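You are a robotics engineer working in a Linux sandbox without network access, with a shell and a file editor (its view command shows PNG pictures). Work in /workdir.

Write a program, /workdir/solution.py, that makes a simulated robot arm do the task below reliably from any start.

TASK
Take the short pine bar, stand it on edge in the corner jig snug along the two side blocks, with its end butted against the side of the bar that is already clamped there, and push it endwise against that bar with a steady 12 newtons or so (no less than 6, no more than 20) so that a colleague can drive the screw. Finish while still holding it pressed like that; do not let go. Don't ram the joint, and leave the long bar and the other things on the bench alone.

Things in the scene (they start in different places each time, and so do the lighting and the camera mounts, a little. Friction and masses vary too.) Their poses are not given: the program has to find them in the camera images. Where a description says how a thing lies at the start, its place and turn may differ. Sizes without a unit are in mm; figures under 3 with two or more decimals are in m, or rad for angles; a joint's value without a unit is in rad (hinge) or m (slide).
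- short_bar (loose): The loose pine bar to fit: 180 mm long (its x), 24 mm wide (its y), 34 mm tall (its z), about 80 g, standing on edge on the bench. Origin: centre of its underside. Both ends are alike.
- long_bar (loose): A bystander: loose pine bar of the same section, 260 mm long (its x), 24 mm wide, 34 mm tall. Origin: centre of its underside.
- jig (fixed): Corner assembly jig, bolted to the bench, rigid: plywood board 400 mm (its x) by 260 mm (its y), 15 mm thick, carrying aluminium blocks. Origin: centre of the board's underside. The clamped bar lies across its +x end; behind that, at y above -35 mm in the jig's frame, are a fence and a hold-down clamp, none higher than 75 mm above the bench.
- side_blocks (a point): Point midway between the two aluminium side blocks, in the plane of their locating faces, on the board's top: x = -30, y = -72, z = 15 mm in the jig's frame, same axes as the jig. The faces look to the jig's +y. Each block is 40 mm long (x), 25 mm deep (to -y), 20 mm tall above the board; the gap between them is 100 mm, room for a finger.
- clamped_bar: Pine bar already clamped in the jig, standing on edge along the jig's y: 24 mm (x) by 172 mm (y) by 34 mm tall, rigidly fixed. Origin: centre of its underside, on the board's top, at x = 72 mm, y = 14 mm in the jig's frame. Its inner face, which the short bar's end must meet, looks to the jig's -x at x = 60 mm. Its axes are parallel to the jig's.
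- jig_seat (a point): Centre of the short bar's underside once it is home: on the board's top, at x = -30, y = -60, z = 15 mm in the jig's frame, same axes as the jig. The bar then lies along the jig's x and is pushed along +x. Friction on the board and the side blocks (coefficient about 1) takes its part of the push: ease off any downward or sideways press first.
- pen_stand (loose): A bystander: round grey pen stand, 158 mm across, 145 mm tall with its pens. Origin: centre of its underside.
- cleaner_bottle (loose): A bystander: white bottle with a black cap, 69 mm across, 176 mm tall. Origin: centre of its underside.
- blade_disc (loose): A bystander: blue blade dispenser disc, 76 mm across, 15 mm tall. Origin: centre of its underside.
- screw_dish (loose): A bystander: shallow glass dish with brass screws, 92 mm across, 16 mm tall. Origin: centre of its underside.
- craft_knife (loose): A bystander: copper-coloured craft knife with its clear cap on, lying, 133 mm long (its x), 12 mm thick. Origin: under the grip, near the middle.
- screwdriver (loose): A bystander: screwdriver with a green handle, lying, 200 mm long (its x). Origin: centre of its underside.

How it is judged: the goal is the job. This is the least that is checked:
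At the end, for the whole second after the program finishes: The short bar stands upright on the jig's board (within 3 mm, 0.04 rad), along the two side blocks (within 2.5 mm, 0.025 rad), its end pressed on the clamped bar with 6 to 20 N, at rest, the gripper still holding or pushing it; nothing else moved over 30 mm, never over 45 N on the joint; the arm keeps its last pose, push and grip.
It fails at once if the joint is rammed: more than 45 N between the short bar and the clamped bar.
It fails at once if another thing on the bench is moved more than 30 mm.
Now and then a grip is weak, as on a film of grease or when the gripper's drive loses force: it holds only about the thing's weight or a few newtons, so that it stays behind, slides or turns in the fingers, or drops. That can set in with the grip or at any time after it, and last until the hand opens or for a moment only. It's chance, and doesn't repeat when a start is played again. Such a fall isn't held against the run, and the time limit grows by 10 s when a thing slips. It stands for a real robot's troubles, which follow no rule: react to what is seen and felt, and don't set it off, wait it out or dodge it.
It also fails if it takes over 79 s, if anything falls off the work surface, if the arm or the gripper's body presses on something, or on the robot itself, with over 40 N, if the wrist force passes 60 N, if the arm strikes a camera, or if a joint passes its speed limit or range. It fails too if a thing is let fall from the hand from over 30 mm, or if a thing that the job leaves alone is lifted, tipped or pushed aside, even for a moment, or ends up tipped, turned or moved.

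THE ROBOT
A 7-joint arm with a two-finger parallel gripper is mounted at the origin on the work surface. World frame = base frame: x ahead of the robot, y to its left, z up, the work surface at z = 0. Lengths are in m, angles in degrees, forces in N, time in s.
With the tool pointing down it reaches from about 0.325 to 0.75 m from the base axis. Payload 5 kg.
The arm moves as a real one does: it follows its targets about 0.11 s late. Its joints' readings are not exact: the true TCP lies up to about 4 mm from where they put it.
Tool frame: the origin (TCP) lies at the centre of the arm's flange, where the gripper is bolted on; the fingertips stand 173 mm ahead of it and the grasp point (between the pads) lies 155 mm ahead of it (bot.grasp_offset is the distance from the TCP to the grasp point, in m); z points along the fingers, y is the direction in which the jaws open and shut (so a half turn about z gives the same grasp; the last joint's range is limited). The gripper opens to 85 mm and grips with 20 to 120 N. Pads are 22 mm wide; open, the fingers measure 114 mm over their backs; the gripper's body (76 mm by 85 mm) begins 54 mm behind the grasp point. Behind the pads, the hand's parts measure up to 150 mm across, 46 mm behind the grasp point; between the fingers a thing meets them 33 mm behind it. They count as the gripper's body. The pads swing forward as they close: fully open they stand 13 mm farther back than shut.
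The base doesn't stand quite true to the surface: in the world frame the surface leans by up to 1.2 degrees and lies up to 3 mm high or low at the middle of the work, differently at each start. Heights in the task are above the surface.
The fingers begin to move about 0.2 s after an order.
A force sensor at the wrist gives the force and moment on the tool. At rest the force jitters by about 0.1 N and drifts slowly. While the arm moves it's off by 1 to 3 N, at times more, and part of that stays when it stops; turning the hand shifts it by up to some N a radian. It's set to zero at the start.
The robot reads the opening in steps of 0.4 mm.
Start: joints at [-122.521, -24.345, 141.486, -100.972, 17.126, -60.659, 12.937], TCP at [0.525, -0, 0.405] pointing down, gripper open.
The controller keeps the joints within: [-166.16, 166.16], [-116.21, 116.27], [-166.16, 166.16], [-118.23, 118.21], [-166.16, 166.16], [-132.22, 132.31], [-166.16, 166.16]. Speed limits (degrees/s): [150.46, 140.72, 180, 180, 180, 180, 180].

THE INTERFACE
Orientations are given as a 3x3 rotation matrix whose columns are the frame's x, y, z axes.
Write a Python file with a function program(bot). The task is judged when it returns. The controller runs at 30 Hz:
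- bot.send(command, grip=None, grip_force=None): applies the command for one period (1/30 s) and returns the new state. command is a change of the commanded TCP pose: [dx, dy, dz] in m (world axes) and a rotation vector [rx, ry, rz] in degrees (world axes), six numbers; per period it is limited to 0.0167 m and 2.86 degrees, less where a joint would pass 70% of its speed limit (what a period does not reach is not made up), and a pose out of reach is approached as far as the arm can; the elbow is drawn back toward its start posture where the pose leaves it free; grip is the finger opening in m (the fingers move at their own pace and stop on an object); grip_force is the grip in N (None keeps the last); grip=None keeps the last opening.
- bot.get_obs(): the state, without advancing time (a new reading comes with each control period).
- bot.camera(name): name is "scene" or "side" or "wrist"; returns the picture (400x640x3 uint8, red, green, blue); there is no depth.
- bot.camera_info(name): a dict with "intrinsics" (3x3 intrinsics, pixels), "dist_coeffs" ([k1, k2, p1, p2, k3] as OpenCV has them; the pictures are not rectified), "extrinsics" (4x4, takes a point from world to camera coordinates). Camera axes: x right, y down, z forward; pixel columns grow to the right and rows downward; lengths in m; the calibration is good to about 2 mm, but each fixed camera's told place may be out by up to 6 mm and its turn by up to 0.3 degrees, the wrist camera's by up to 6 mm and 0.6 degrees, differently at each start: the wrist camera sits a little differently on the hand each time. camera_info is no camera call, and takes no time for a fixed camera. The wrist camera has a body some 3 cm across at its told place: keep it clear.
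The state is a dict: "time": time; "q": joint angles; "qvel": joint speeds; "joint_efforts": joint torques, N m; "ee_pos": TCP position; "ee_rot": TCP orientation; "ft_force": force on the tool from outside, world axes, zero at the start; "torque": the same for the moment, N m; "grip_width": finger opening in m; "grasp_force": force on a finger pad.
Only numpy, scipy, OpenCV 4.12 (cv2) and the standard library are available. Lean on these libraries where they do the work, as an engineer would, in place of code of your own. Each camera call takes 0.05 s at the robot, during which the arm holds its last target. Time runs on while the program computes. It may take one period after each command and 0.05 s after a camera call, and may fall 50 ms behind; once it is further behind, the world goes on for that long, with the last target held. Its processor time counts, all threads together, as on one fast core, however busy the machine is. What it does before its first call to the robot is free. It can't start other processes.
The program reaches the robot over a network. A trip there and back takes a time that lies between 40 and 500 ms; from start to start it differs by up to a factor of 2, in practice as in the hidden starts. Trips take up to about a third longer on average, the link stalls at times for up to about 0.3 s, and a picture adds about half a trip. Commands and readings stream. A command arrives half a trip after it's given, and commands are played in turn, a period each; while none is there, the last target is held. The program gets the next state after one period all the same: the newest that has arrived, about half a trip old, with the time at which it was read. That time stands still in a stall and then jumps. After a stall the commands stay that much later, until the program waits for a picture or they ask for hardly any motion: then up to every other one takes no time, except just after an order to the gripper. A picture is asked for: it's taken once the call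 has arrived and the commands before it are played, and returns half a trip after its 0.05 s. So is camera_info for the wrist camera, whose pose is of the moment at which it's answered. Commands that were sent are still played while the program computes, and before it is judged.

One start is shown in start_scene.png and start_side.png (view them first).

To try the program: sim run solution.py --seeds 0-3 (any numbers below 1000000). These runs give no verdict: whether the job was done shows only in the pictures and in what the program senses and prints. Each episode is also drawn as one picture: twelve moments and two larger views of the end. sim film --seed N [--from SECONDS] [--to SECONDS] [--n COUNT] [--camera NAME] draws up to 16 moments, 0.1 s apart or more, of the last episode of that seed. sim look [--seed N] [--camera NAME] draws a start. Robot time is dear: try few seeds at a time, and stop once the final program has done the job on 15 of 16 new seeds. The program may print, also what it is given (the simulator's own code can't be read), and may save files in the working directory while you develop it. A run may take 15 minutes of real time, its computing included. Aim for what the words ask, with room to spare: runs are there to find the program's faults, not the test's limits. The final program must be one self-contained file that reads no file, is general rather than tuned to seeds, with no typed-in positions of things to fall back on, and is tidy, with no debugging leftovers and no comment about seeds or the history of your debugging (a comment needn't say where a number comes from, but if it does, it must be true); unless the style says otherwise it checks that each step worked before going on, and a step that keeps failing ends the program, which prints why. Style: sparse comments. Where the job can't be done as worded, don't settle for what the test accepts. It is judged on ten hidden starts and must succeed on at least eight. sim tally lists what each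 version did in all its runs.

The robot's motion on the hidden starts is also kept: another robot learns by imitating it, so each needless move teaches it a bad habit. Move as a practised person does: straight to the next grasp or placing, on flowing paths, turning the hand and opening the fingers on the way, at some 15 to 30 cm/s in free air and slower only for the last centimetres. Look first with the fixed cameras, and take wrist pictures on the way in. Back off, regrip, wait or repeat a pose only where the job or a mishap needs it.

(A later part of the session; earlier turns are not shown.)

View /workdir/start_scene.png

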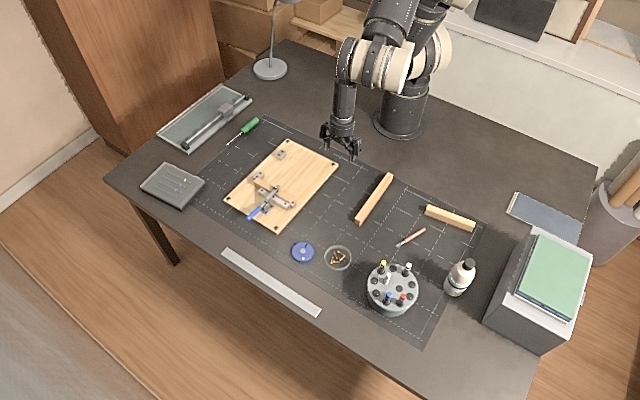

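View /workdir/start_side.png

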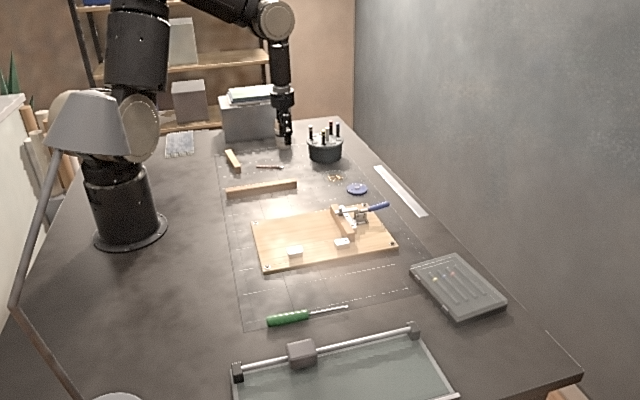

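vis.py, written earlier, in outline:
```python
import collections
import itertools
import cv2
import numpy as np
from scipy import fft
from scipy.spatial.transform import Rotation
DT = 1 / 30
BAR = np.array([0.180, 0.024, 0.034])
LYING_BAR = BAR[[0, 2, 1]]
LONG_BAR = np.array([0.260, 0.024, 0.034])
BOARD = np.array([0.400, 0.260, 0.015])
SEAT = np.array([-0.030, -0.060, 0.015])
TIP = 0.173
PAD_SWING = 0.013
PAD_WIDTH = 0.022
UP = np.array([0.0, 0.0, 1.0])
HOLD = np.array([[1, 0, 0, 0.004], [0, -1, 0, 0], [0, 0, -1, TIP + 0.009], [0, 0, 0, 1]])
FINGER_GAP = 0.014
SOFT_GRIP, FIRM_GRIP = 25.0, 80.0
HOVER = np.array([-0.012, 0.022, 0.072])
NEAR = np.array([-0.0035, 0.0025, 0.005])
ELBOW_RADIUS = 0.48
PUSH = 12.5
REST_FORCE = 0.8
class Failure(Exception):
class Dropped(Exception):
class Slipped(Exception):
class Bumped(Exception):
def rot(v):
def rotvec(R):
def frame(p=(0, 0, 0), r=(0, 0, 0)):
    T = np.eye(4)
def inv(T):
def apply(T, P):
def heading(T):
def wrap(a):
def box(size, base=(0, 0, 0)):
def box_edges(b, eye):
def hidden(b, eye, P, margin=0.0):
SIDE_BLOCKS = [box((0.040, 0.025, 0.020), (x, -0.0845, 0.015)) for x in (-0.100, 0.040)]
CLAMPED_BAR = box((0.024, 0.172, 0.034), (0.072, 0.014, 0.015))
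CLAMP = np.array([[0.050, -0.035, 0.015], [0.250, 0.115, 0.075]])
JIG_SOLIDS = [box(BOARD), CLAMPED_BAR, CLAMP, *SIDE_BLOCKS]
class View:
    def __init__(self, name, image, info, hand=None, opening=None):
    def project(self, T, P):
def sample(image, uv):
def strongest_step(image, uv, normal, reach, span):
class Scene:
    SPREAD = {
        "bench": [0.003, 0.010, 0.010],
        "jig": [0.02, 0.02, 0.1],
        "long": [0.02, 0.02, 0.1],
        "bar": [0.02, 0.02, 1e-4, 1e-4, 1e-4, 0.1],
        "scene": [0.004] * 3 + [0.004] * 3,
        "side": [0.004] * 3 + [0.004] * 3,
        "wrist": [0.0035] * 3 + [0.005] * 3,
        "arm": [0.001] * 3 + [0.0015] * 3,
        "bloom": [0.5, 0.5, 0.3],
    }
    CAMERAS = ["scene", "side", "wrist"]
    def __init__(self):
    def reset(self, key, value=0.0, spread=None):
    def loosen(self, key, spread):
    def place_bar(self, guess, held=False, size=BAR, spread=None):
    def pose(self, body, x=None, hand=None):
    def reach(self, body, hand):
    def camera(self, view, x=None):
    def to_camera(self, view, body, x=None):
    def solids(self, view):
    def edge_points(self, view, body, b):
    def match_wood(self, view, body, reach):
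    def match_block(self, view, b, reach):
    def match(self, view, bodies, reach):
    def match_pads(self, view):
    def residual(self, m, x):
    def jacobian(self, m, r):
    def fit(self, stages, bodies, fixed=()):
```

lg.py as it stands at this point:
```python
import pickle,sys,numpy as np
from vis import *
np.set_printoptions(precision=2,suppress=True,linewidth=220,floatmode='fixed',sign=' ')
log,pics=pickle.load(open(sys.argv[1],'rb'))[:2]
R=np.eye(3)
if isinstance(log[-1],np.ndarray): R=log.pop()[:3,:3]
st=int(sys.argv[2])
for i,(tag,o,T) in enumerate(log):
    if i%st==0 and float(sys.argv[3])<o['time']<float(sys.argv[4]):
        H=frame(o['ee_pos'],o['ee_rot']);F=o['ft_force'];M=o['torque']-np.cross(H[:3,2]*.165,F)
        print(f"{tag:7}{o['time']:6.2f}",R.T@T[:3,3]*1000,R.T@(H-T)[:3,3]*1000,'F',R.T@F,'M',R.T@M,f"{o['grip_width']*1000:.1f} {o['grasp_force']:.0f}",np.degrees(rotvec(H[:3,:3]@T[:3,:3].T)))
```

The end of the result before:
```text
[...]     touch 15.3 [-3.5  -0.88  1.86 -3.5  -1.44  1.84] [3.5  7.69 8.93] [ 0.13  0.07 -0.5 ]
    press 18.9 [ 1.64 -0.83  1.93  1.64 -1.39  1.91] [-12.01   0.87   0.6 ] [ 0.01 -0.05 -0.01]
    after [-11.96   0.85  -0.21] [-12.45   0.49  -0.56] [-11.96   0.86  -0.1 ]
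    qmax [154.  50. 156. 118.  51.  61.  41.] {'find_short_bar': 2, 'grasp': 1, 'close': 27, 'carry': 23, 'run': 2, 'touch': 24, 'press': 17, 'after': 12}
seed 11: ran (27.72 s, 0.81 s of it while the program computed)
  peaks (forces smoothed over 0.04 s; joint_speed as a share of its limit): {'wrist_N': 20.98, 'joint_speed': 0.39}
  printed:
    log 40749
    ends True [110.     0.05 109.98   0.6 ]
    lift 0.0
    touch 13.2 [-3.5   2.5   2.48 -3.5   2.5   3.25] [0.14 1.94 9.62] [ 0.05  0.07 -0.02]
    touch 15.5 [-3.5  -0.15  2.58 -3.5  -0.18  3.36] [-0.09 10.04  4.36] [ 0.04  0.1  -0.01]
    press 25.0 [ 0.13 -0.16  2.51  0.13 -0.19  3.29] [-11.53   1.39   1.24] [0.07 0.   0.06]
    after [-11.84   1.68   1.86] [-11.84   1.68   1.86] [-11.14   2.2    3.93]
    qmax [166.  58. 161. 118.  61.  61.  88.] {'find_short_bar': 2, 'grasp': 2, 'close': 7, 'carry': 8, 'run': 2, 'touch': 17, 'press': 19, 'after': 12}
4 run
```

```bash
cd /workdir; cat > lq.py <<'E'
import pickle,sys
from vis import *
np.set_printoptions(precision=1,suppress=True,linewidth=200,floatmode='fixed')
L=pickle.load(open(sys.argv[1],'rb'))[0];R=L.pop()[:3,:3]
for l in L[::int(sys.argv[2])]:
  if float(sys.argv[3])<l[1]['time']<float(sys.argv[4]):
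    print(l[0][:5],f"{l[1]['time']:.2f}",l[1]['q'].round().astype(int),l[2][:3,3]@R*1000,(l[1]['ee_pos']-l[2][:3,3])@R*1000,l[1]['ft_force']@R,np.degrees(rotvec(l[1]['ee_rot']@l[2][:3,:3].T)))
E
python3 lq.py d/e50909.pkl 5 5 13; python3 lq.py d/e40749.pkl 10 7 30; python3 lg.py d/e26444.pkl 3 12.3 17|cut -c1-140
```

```text
grasp 5.13 [-101  -41  163 -109   22  -32  -21] [334.2 403.4 178.7] [ 0.3  1.0 26.7] [-0.6  0.9  0.6] [ 0.3 -0.1 -0.0]
grasp 5.30 [-101  -43  163 -109   24  -31  -23] [334.2 403.4 176.7] [ 0.2  0.7 12.6] [-0.7  1.5 -0.6] [ 0.3 -0.0 -0.0]
close 5.46 [-101  -45  163 -108   25  -30  -24] [334.2 403.4 176.5] [ 0.1 -1.7  0.2] [-0.5  0.9 -0.7] [-0.4  0.1 -0.0]
close 5.64 [-101  -45  163 -108   25  -30  -24] [334.2 403.4 176.5] [ 0.1 -0.3  0.1] [-0.5  1.5  0.1] [ 0.0  0.1 -0.0]
close 5.77 [-101  -45  163 -108   26  -30  -24] [334.2 403.4 176.5] [0.6 0.3 1.6] [-0.3  0.8  0.4] [ 0.2 -0.0 -0.1]
carry 5.97 [-101  -45  163 -108   26  -30  -25] [334.2 403.4 177.2] [0.4 0.7 0.9] [-8.8 -3.9 41.7] [ 0.2 -0.0 -0.0]
carry 6.10 [-101  -45  163 -108   26  -30  -25] [334.3 403.5 186.9] [ 0.3  0.5 -8.8] [-7.2 -3.7 37.2] [ 0.2 -0.1 -0.0]
carry 6.30 [-101  -45  163 -108   26  -30  -25] [334.4 403.8 209.0] [  0.1   0.2 -30.7] [-0.1  1.2 -0.8] [ 0.2 -0.1 -0.0]
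carry 6.47 [-100  -45  162 -108   26  -31  -25] [334.7 404.0 235.1] [ -0.1  -1.0 -50.5] [-0.5  1.4 -1.8] [-0.1  0.1 -0.0]
carry 6.63 [ -99  -42  160 -108   26  -33  -25] [338.8 398.6 250.9] [ -4.0   4.8 -45.5] [-0.9  0.3 -1.6] [-0.1  0.0  1.0]
carry 6.81 [ -97  -39  157 -108   25  -37  -24] [350.8 381.5 256.2] [-16.2  23.6 -20.5] [0.6 1.9 0.2] [ 0.4 -0.1  4.1]
carry 6.95 [ -96  -37  156 -108   24  -38  -24] [368.9 353.2 257.1] [-32.5  49.9  -5.3] [-0.7  2.1 -0.2] [ 0.7 -0.3  8.2]
carry 7.12 [ -97  -36  155 -109   24  -39  -23] [389.7 317.4 257.5] [-43.3  70.4  -1.4] [ 0.1  2.4 -0.5] [ 0.1 -0.2 11.0]
carry 7.31 [-100  -36  153 -111   26  -39  -23] [410.3 277.2 257.9] [-42.6  77.4  -2.1] [-0.4  1.3 -0.8] [-0.2 -0.0 11.2]
carry 7.47 [-103  -36  152 -112   27  -38  -23] [429.7 233.5 258.3] [-41.9  87.1  -1.4] [ 0.2  1.1 -0.9] [-0.1 -0.1 11.4]
carry 7.63 [-107  -35  151 -114   28  -38  -24] [447.4 186.9 258.9] [-38.9  94.0  -1.2] [ 0.2  1.0 -1.1] [-0.0 -0.1 11.4]
carry 7.80 [-111  -35  151 -115   29  -37  -25] [462.6 137.8 259.4] [-34.6  99.8  -1.4] [-0.7  0.8 -0.4] [-0.0 -0.1 11.4]
carry 7.96 [-116  -35  150 -116   30  -37  -26] [474.8  87.2 260.0] [-30.0 106.5  -1.4] [-0.6  0.8 -0.6] [-0.0 -0.1 11.7]
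carry 8.13 [-122  -35  149 -116   30  -37  -27] [483.9  36.1 260.7] [-22.7 106.6  -1.1] [ 0.1  1.0 -0.5] [ 0.0 -0.1 11.4]
carry 8.28 [-127  -35  149 -116   31  -37  -28] [489.7 -14.5 261.3] [-17.9 113.9  -1.4] [-0.4  0.4 -1.0] [ 0.0 -0.1 12.2]
carry 8.47 [-134  -36  148 -115   31  -38  -30] [492.4 -63.7 262.0] [ -9.9 104.1  -1.4] [ 1.5 -0.3 -0.9] [ 0.0 -0.1 11.3]
carry 8.63 [-141  -36  148 -114   32  -38  -31] [ 492.4 -110.7  262.6] [ -3.9 100.2  -1.4] [ 1.0 -0.1 -1.6] [ 0.0 -0.1 11.3]
carry 8.77 [-146  -37  147 -113   32  -39  -32] [ 490.1 -155.0  263.2] [  0.9 104.8  -1.5] [ 0.2  0.2 -1.6] [ 0.0 -0.1 12.4]
carry 8.97 [-153  -39  147 -111   33  -41  -32] [ 486.0 -196.3  263.8] [ 5.3 86.7 -1.3] [ 0.5 -0.3 -0.9] [ 0.0 -0.1 11.0]
carry 9.10 [-157  -40  147 -109   33  -41  -32] [ 481.1 -229.7  264.3] [ 8.6 86.4 -1.4] [ 0.0 -0.6 -1.0] [ 0.0 -0.1 11.6]
carry 9.28 [-163  -41  145 -107   34  -43  -33] [ 477.8 -248.3  264.5] [ 7.7 60.8 -0.7] [ 0.5 -0.5 -1.8] [ 0.1 -0.2  8.7]
carry 9.46 [-166  -45  140 -104   41  -47  -38] [ 476.4 -255.2  264.7] [ 3.0 27.2  2.1] [ 1.0 -0.7 -1.4] [ 0.4 -0.6  4.1]
carry 9.62 [-166  -51  132 -102   49  -51  -44] [ 476.2 -256.5  264.7] [0.5 9.1 0.8] [ 0.6 -1.1 -1.0] [-0.1 -0.0  1.4]
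run 10.21 [-166  -56  126 -100   56  -56  -50] [ 476.2 -256.6  264.5] [0.5 0.3 2.8] [-0.1 -0.6 -1.1] [ 0.2 -0.5 -0.0]
run 10.38 [-166  -57  126 -100   56  -56  -50] [ 476.5 -257.2  261.1] [-0.3  0.6  4.2] [-0.3 -0.2 -0.8] [ 0.1 -0.1 -0.0]
run 10.54 [-166  -57  125 -100   57  -56  -51] [ 477.4 -258.8  252.5] [-0.7  2.3 11.2] [-0.2 -0.4 -1.0] [ 0.1 -0.1 -0.0]
run 10.72 [-166  -60  123  -99   61  -58  -54] [ 478.8 -261.3  239.0] [-0.7  4.1 19.1] [ 0.1  0.2 -0.7] [ 0.2 -0.3 -0.0]
run 10.88 [-166  -66  118  -98   68  -62  -59] [ 480.5 -264.2  223.4] [-0.3  6.9 24.4] [-0.7 -0.7 -0.9] [ 0.6 -0.6  0.1]
run 11.04 [-166  -75  111  -98   77  -68  -64] [ 481.7 -266.5  211.1] [-3.1  2.9 17.9] [-0.5 -1.8 -0.4] [-1.0  0.9 -0.2]
run 11.18 [-166  -78  111  -98   79  -68  -66] [ 482.5 -267.8  203.9] [-4.2  7.1  7.3] [-0.4 -0.6 -1.7] [-0.7  1.5  0.1]
run 11.38 [-166  -78  110  -98   82  -69  -67] [ 482.8 -268.4  201.0] [ 0.6 11.1  9.3] [ 0.2 -0.6 -0.7] [-0.3 -0.5  0.1]
run 11.53 [-166  -79  110  -98   82  -69  -67] [ 483.1 -263.9  212.4] [ 0.1  6.4 -6.7] [ 0.1 -0.4 -1.5] [-0.3 -0.1  0.1]
run 11.72 [-166  -80  110  -98   83  -69  -67] [ 483.5 -257.4  229.0] [ -2.1  -0.5 -26.4] [ 1.4  0.3 -1.8] [-0.2  0.6 -0.1]
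carry 7.28 [-124  -42  153 -100   24  -45   71] [510.6 141.5 262.7] [-2.4 97.8 -0.4] [-1.0  1.2 -0.9] [-0.1  0.1 -8.6]
carry 7.62 [-133  -37  156 -107   21  -41   57] [503.5  46.2 262.7] [ 6.8 98.7 -0.3] [-1.8  0.2 -0.7] [-0.1  0.1 -8.2]
carry 7.97 [-143  -33  159 -113   18  -38   42] [486.7 -49.2 262.8] [16.4 94.1 -0.2] [-1.4  1.0  0.3] [-0.0  0.1 -7.8]
carry 8.30 [-153  -31  160 -116   17  -36   26] [ 460.7 -138.7  262.9] [25.8 90.5 -0.2] [-0.5 -0.1 -0.9] [ 0.0  0.1 -8.0]
carry 8.60 [-162  -30  160 -118   17  -35    9] [ 441.0 -189.8  263.0] [22.4 60.6 -0.1] [-0.5 -1.0 -1.4] [ 0.1  0.1 -5.7]
carry 8.97 [-166  -32  153 -118   24  -35  -13] [ 438.1 -196.6  263.1] [ 1.5  5.2 -0.4] [-0.7 -0.5 -1.1] [-0.1  0.2 -1.1]
run 9.73 [-165  -33  151 -117   27  -36  -17] [ 438.5 -197.8  258.5] [-0.3  1.2  4.8] [-0.7  0.1 -0.8] [ 0.0 -0.0  0.0]
run 10.07 [-165  -35  150 -117   30  -35  -20] [ 440.3 -203.5  235.6] [-0.9  5.7 19.4] [-0.4  0.1 -0.2] [ 0.1 -0.1  0.1]
run 10.40 [-166  -42  146 -115   40  -35  -31] [ 442.5 -210.6  207.2] [-1.2  7.0 23.7] [ 0.0 -0.1 -0.5] [ 0.0 -0.1  0.1]
run 10.70 [-166  -50  142 -112   52  -37  -43] [ 443.4 -213.4  195.9] [-1.2  2.2  8.4] [-0.3 -0.1 -0.8] [-0.2  0.4 -0.0]
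run 11.06 [-166  -53  139 -111   57  -38  -48] [ 443.5 -213.7  194.8] [-0.1  0.2  0.1] [-0.3 -0.4 -0.7] [-0.1  0.1  0.0]
touch 11.42 [-166  -53  139 -111   58  -38  -49] [ 443.5 -213.7  194.5] [0.4 0.2 0.9] [-0.4 -0.2 -1.0] [ 0.0 -0.1  0.0]
touch 11.71 [-166  -53  139 -111   58  -38  -49] [ 443.5 -213.7  194.0] [ 0.1 -0.0  0.5] [-0.1 -0.1 -0.9] [-0.0 -0.0 -0.0]
touch 12.03 [-166  -53  139 -111   58  -38  -49] [ 443.5 -213.7  193.5] [ 0.1 -0.0  0.5] [-0.3 -0.1 -0.6] [-0.0 -0.0 -0.0]
touch 12.39 [-166  -54  139 -111   58  -38  -49] [ 443.5 -213.7  193.0] [ 0.0 -0.0  0.4] [-0.1 -0.2 -0.9] [-0.0  0.0 -0.0]
touch 12.74 [-166  -54  139 -111   59  -38  -49] [ 443.5 -213.7  192.5] [ 0.1 -0.1  0.5] [ 0.5 -0.1  1.4] [-0.0 -0.0 -0.0]
touch 13.07 [-166  -54  139 -111   59  -39  -49] [ 444.6 -213.7  192.5] [-0.6 -0.2  0.3] [-0.5  0.5  0.7] [ 0.0 -0.2 -0.1]
touch 13.40 [-166  -54  139 -111   58  -39  -49] [ 444.3 -214.0  192.7] [ 0.2 -0.2 -0.1] [-0.8  1.1 12.4] [ 0.0  0.1 -0.1]
touch 13.75 [-166  -54  139 -111   59  -39  -49] [ 444.3 -214.7  192.8] [0.3 0.1 0.0] [-0.5 -0.1 -0.5] [-0.0 -0.0 -0.0]
touch 14.05 [-166  -54  138 -111   59  -39  -50] [ 444.3 -215.3  192.6] [-0.1  0.4  0.1] [-0.5  0.1 -0.2] [-0.0  0.0 -0.0]
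touch 14.41 [-166  -55  138 -111   59  -39  -50] [ 444.3 -216.0  192.6] [-0.1  0.5  0.0] [-0.9  0.2  0.5] [-0.0  0.0 -0.0]
touch 14.72 [-166  -55  138 -111   60  -40  -50] [ 444.3 -216.7  192.6] [0.0 0.6 0.0] [-0.5  0.4  0.7] [-0.0 -0.0 -0.0]
touch 15.06 [-166  -55  137 -111   60  -40  -51] [ 444.3 -217.3  192.7] [ 0.1  0.8 -0.0] [-0.2  4.7  2.2] [ 0.0 -0.0  0.0]
touch 15.40 [-166  -55  137 -111   60  -40  -51] [ 444.3 -217.8  192.7] [ 0.1  1.0 -0.1] [ 0.2 11.9 11.2] [ 0.1 -0.0 -0.0]
press 15.71 [-166  -55  137 -110   61  -40  -51] [ 445.0 -216.1  192.8] [-0.5 -0.8 -0.1] [-0.1 14.2  7.2] [ 0.2 -0.0 -0.0]
press 16.08 [-166  -55  137 -110   61  -40  -51] [ 446.0 -216.1  192.7] [-0.7  0.2  0.1] [-0.4  0.1 -0.4] [ 0.0 -0.0  0.0]
press 16.42 [-166  -56  137 -110   61  -40  -51] [ 447.0 -216.2  192.6] [-1.0 -0.1  0.1] [-0.9  1.3 -0.0] [-0.0  0.0 -0.0]
press 16.75 [-166  -56  137 -110   61  -41  -51] [ 448.0 -216.2  192.6] [-0.9 -0.1  0.0] [-4.6 -1.3  1.0] [-0.0 -0.0  0.0]
press 17.05 [-166  -56  137 -110   61  -41  -51] [ 448.8 -216.4  192.7] [-1.4  0.1 -0.1] [-11.7  -2.2   5.3] [ 0.0  0.0 -0.1]
press 17.41 [-166  -56  136 -110   61  -41  -51] [ 448.7 -216.4  192.8] [-1.1  0.1 -0.2] [-15.1   1.3  10.5] [ 0.1  0.1 -0.1]
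press 17.63 [-166  -56  136 -110   61  -41  -51] [ 448.6 -216.4  192.9] [-1.0  0.1 -0.3] [-14.9   0.7   8.8] [ 0.1  0.1 -0.1]
press 18.08 [-166  -56  136 -110   61  -41  -51] [ 448.6 -216.4  192.9] [-0.9  0.0 -0.3] [-14.8   1.6   6.8] [ 0.1  0.1 -0.1]
press 18.41 [-166  -56  136 -110   61  -41  -51] [ 448.5 -216.4  193.0] [-0.9  0.0 -0.4] [-14.1   1.3   4.0] [ 0.1  0.1 -0.1]
press 18.74 [-166  -56  136 -110   61  -41  -51] [ 448.5 -216.4  193.0] [-0.8 -0.0 -0.4] [-14.3   1.2   3.8] [ 0.1  0.1 -0.1]
press 19.06 [-166  -56  136 -110   61  -41  -51] [ 448.4 -216.4  193.0] [-0.8 -0.0 -0.4] [-14.2   0.8   0.8] [ 0.1  0.1 -0.1]
press 19.39 [-166  -56  136 -110   61  -41  -51] [ 448.4 -216.4  193.1] [-0.7 -0.0 -0.4] [-14.2   0.8   0.9] [ 0.1  0.1 -0.1]
press 19.70 [-166  -56  136 -110   61  -41  -51] [ 448.3 -216.4  193.1] [-0.7 -0.0 -0.4] [-14.1   0.7   0.7] [ 0.1  0.1 -0.1]
press 20.03 [-166  -56  136 -110   61  -41  -51] [ 448.2 -216.4  193.1] [-0.6 -0.0 -0.4] [-14.1   0.4   0.7] [ 0.1  0.1 -0.1]
press 20.42 [-166  -56  136 -110   61  -41  -51] [ 448.2 -216.4  192.9] [-0.5 -0.0 -0.2] [-14.3   0.7  -0.3] [ 0.1  0.1 -0.0]
press 20.75 [-166  -56  136 -110   61  -41  -51] [ 448.1 -216.4  192.7] [-0.5 -0.1 -0.0] [-14.5   0.6  -1.1] [ 0.1  0.1 -0.0]
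press 21.03 [-166  -56  136 -110   61  -41  -51] [ 448.0 -216.4  192.7] [-0.5 -0.1 -0.0] [-15.3   1.6   4.2] [ 0.1  0.1 -0.0]
press 21.38 [-166  -56  136 -110   61  -41  -51] [ 448.0 -216.4  192.7] [-0.4 -0.1 -0.1] [-13.8   1.5   4.7] [ 0.1  0.1 -0.0]
press 21.70 [-166  -56  136 -110   61  -41  -51] [ 448.0 -216.3  192.8] [-0.4 -0.1 -0.1] [-12.5   1.5   3.4] [ 0.1  0.1 -0.0]
press 22.07 [-166  -56  136 -110   61  -41  -51] [ 448.0 -216.4  192.8] [-0.4 -0.1 -0.1] [-12.3   0.1  -0.0] [ 0.1  0.1 -0.0]
press 22.41 [-166  -56  136 -110   61  -41  -51] [ 448.0 -216.4  192.7] [-0.5 -0.1  0.0] [-13.9   1.1  -0.8] [ 0.1  0.1 -0.0]
press 22.75 [-166  -56  136 -110   61  -41  -51] [ 448.0 -216.3  192.7] [-0.4 -0.1 -0.0] [-13.5   2.3   4.7] [ 0.1  0.1 -0.0]
press 23.06 [-166  -56  136 -110   61  -41  -51] [ 447.9 -216.3  192.7] [-0.4 -0.2 -0.1] [-14.2   1.3   3.1] [ 0.1  0.1 -0.0]
press 23.42 [-166  -56  136 -110   61  -41  -51] [ 447.9 -216.3  192.7] [-0.4 -0.1 -0.1] [-12.5   0.4  -0.4] [ 0.1  0.1 -0.0]
press 23.73 [-166  -56  136 -110   61  -41  -52] [ 447.9 -216.3  192.6] [-0.4 -0.1 -0.0] [-11.8   2.7   4.0] [ 0.1  0.1 -0.0]
press 24.07 [-166  -56  136 -110   61  -41  -52] [ 448.0 -216.3  192.7] [-0.5 -0.2 -0.1] [-13.1   1.0   2.2] [ 0.1  0.1 -0.0]
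press 24.41 [-166  -56  136 -110   61  -41  -52] [ 448.0 -216.3  192.7] [-0.5 -0.2 -0.1] [-13.6   0.7   1.4] [ 0.1  0.1 -0.0]
press 24.71 [-166  -56  136 -110   61  -41  -52] [ 447.9 -216.3  192.7] [-0.4 -0.1 -0.1] [-13.3   0.8  -0.4] [ 0.1  0.1 -0.0]
after 25.06 [-166  -56  136 -110   61  -41  -52] [ 448.0 -216.3  192.6] [-0.5 -0.1 -0.0] [-11.3   2.1   3.3] [ 0.1  0.1 -0.0]
after 25.39 [-166  -56  136 -110   61  -41  -52] [ 448.0 -216.3  192.6] [-0.5 -0.1 -0.0] [-11.6   2.0   3.7] [ 0.1  0.1 -0.0]
after 25.73 [-166  -56  136 -110   61  -41  -52] [ 448.0 -216.3  192.6] [-0.5 -0.1 -0.0] [-11.5   2.0   3.7] [ 0.1  0.1 -0.0]
after 26.05 [-166  -56  136 -110   61  -41  -52] [ 448.0 -216.3  192.6] [-0.5 -0.1 -0.0] [-11.5   1.9   3.9] [ 0.1  0.1 -0.0]
touch   12.32 [ 499.68 -101.55  198.22] [ 0.14  0.03  0.61] F [ 0.31 -0.08 -0.59] M [-0.01  0.03 -0.01] 22.6 82 [ 0.00 -0.02 -0.00]
touch   12.43 [ 499.68 -101.55  198.07] [ 0.15  0.02  0.62] F [ 0.47 -0.00 -0.67] M [-0.02  0.05 -0.01] 22.6 82 [-0.00 -0.03 -0.00]
touch   12.50 [ 499.68 -101.55  197.92] [ 0.15  0.02  0.66] F [ 0.48 -0.12 -0.70] M [ 0.01  0.05 -0.01] 22.6 82 [-0.00 -0.03 -0.00]
touch   12.62 [ 499.68 -101.55  197.77] [ 0.15  0.01  0.64] F [-0.15 -0.13  1.12] M [ 0.01 -0.06 -0.00] 22.6 82 [ 0.00 -0.03 -0.00]
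touch   12.72 [ 498.78 -101.55  198.06] [ 1.04  0.01  0.23] F [-1.17  0.92  9.17] M [-0.03 -0.10 -0.02] 22.6 84 [ 0.04  0.26 -0.00]
touch   12.82 [ 499.56 -101.75  198.44] [ 0.27  0.19 -0.16] F [-2.64  1.53 13.50] M [-0.07 -0.10 -0.01] 22.6 84 [ 0.01  0.01 -0.01]
touch   12.93 [ 499.56 -101.95  198.49] [ 0.28  0.36 -0.23] F [-3.94  2.45 21.05] M [-0.11 -0.08 -0.01] 22.6 85 [ 0.02  0.01 -0.01]
touch   13.01 [ 499.56 -102.15  198.58] [ 0.08  0.53 -0.35] F [-2.78  9.82 31.37] M [ 0.14 -0.09  0.02] 22.6 87 [ 0.01 -0.05 -0.01]
touch   13.12 [ 499.56 -102.35  198.61] [ 0.14  0.68  0.08] F [ 0.27 -0.15 -0.80] M [-0.00  0.02  0.00] 22.6 82 [-0.00 -0.09 -0.01]
touch   13.22 [ 499.56 -102.55  198.55] [ 0.05  0.55  0.13] F [ 0.35 -0.16 -0.77] M [-0.00  0.03 -0.01] 22.6 82 [-0.02 -0.06 -0.02]
touch   13.32 [ 499.56 -102.75  198.50] [-0.12  0.46  0.02] F [ 0.69 -0.26 -0.97] M [ 0.01  0.08 -0.02] 22.6 82 [-0.03 -0.01 -0.02]
touch   13.43 [ 499.56 -102.95  198.46] [-0.20  0.42  0.04] F [ 0.67 -0.21 -0.39] M [ 0.02  0.02 -0.00] 22.6 82 [-0.03  0.02 -0.02]
touch   13.53 [ 499.56 -103.15  198.43] [-0.23  0.51  0.10] F [ 0.36 -0.28 -0.47] M [ 0.00  0.00 -0.01] 22.6 82 [-0.01  0.03 -0.02]
touch   13.62 [ 499.56 -103.35  198.41] [-0.18  0.63  0.18] F [ 0.43 -0.19 -0.88] M [-0.00  0.03 -0.01] 22.6 82 [ 0.01  0.03 -0.02]
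touch   13.72 [ 499.56 -103.55  198.39] [-0.05  0.65  0.21] F [ 0.45 -0.08 -0.90] M [-0.02  0.04 -0.01] 22.6 82 [ 0.01  0.01 -0.01]
touch   13.82 [ 499.56 -103.75  198.37] [ 0.01  0.65  0.20] F [ 0.50 -0.03 -1.05] M [-0.02  0.04 -0.02] 22.6 82 [ 0.01 -0.00 -0.01]
touch   13.93 [ 499.56 -103.95  198.35] [ 0.06  0.66  0.18] F [ 0.47 -0.02 -0.72] M [-0.02  0.05 -0.01] 22.6 82 [ 0.00 -0.01 -0.01]
touch   14.03 [ 499.56 -104.15  198.34] [ 0.09  0.66  0.16] F [ 0.54 -0.17 -0.66] M [ 0.01  0.04 -0.01] 22.6 82 [ 0.00 -0.01 -0.00]
touch   14.12 [ 499.56 -104.35  198.33] [ 0.11  0.65  0.17] F [ 0.28 -0.11 -0.59] M [ 0.00  0.01 -0.01] 22.6 82 [ 0.00 -0.02 -0.01]
touch   14.22 [ 499.56 -104.55  198.33] [ 0.13  0.66  0.17] F [ 0.42  0.02 -0.40] M [-0.02  0.03 -0.01] 22.6 82 [ 0.00 -0.02 -0.00]
touch   14.32 [ 499.56 -104.75  198.32] [ 0.13  0.68  0.15] F [ 0.41  0.61 -0.55] M [ 0.03  0.03  0.05] 22.6 82 [ 0.00 -0.02  0.01]
touch   14.38 [ 499.56 -104.95  198.32] [ 0.13  0.82  0.15] F [ 0.29  1.34 -0.44] M [ 0.01  0.04  0.10] 22.6 82 [ 0.01 -0.02  0.01]
touch   14.53 [ 499.56 -105.15  198.31] [ 0.14  0.87  0.12] F [-0.28  2.92  0.07] M [ 0.07  0.00  0.21] 22.6 83 [ 0.02 -0.02  0.03]
touch   14.62 [ 499.56 -104.68  198.31] [ 0.15  0.29  0.12] F [-0.66  5.17  0.75] M [ 0.10 -0.01  0.27] 22.6 83 [ 0.03 -0.01 -0.40]
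touch   14.72 [ 499.56 -104.77  198.32] [ 0.16  0.34  0.08] F [-1.02  6.93  1.73] M [ 0.12 -0.03  0.27] 22.6 83 [ 0.05 -0.00 -0.47]
touch   14.82 [ 499.56 -104.87  198.32] [ 0.20  0.40  0.07] F [-2.03  7.53  1.57] M [ 0.13 -0.03  0.14] 22.6 83 [ 0.05 -0.00 -0.49]
touch   14.92 [ 499.56 -104.96  198.33] [ 0.49  0.61  0.10] F [-0.16  2.45 -0.41] M [ 0.04  0.05 -0.20] 22.6 82 [ 0.02 -0.05 -0.34]
press   15.03 [ 499.76 -104.34  198.32] [ 0.41 -0.04  0.26] F [-0.80  4.63 -1.01] M [ 0.08 -0.01 -0.36] 22.6 82 [ 0.03 -0.09  0.21]
press   15.13 [ 500.06 -104.30  198.32] [ 0.11 -0.13  0.26] F [-0.70  6.04 -0.62] M [ 0.16  0.02 -0.49] 22.6 82 [ 0.05 -0.08  0.28]
press   15.22 [ 500.36 -104.24  198.31] [-0.17 -0.19  0.22] F [-0.77  6.69 -0.13] M [ 0.19  0.02 -0.56] 22.6 82 [ 0.05 -0.08  0.35]
press   15.26 [ 500.66 -104.19  198.31] [-0.49 -0.23  0.22] F [-0.83  4.51 -0.53] M [ 0.10 -0.01 -0.37] 22.6 82 [ 0.05 -0.08  0.29]
press   15.43 [ 500.76 -104.18  198.31] [-0.56 -0.27  0.23] F [ 0.96  5.36 -2.15] M [ 0.13  0.04 -0.02] 22.6 82 [ 0.04 -0.07  0.01]
press   15.53 [ 501.06 -104.13  198.30] [-0.83 -0.34  0.26] F [-2.06 10.51 -2.08] M [ 0.23  0.00  0.07] 22.6 82 [ 0.03 -0.06 -0.05]
press   15.62 [ 501.36 -104.03  198.29] [-0.93 -0.34  0.24] F [-1.55  7.13 -0.67] M [ 0.18  0.04 -0.01] 22.6 82 [ 0.01 -0.05 -0.04]
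press   15.72 [ 501.66 -103.97  198.29] [-1.07 -0.31  0.22] F [-0.99  4.93 -0.74] M [ 0.11  0.03 -0.05] 22.6 82 [-0.02 -0.03 -0.01]
press   15.80 [ 501.96 -103.93  198.29] [-1.15 -0.28  0.24] F [-0.34  2.96 -0.97] M [ 0.06  0.06 -0.07] 22.6 82 [-0.03 -0.02  0.00]
press   15.93 [ 502.26 -103.91  198.29] [-0.85 -0.26  0.27] F [-0.22  0.97 -0.45] M [ 0.01 -0.01 -0.07] 22.6 82 [-0.05 -0.05  0.01]
press   15.99 [ 502.56 -103.95  198.28] [-0.88 -0.23  0.26] F [-0.05  0.39 -0.60] M [ 0.03  0.01 -0.04] 22.6 82 [-0.04 -0.06  0.00]
press   16.12 [ 502.86 -104.05  198.28] [-0.71 -0.13  0.21] F [ 0.26 -0.06 -0.44] M [-0.01  0.03  0.00] 22.6 82 [-0.04 -0.07 -0.00]
press   16.22 [ 503.16 -104.13  198.28] [-0.79  0.04  0.16] F [ 0.34 -0.19 -0.82] M [ 0.01  0.04 -0.00] 22.6 82 [-0.03 -0.05 -0.01]
press   16.32 [ 503.46 -104.20  198.28] [-0.82  0.16  0.12] F [ 0.11 -0.38 -0.34] M [ 0.04 -0.01 -0.01] 22.6 82 [-0.02 -0.04 -0.00]
press   16.43 [ 503.76 -104.25  198.28] [-0.79  0.17  0.09] F [ 0.30 -0.20  0.10] M [ 0.01  0.00 -0.01] 22.6 83 [-0.02 -0.02 -0.00]
press   16.52 [ 504.06 -104.30  198.28] [-0.93  0.13  0.05] F [-0.86  0.26  1.24] M [ 0.02 -0.05  0.03] 22.6 83 [-0.01 -0.01 -0.00]
press   16.62 [ 504.36 -104.32  198.29] [-1.09  0.12 -0.00] F [-4.57  2.56  9.29] M [-0.02 -0.06  0.02] 22.6 84 [ 0.01  0.04 -0.01]
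press   16.72 [ 504.66 -104.30  198.32] [-1.31  0.07 -0.05] F [-6.89  3.13 10.77] M [-0.02 -0.09  0.03] 22.6 84 [ 0.02  0.07 -0.01]
press   16.82 [ 504.88 -104.27  198.36] [-1.40 -0.00 -0.09] F [-9.32  3.58 13.14] M [-0.01 -0.08  0.04] 22.6 84 [ 0.03  0.11 -0.01]
press   16.92 [ 504.91 -104.24  198.41] [-1.33 -0.05 -0.14] F [-11.51   4.20  15.45] M [ 0.01 -0.11  0.04] 22.6 85 [ 0.04  0.14 -0.01]
```

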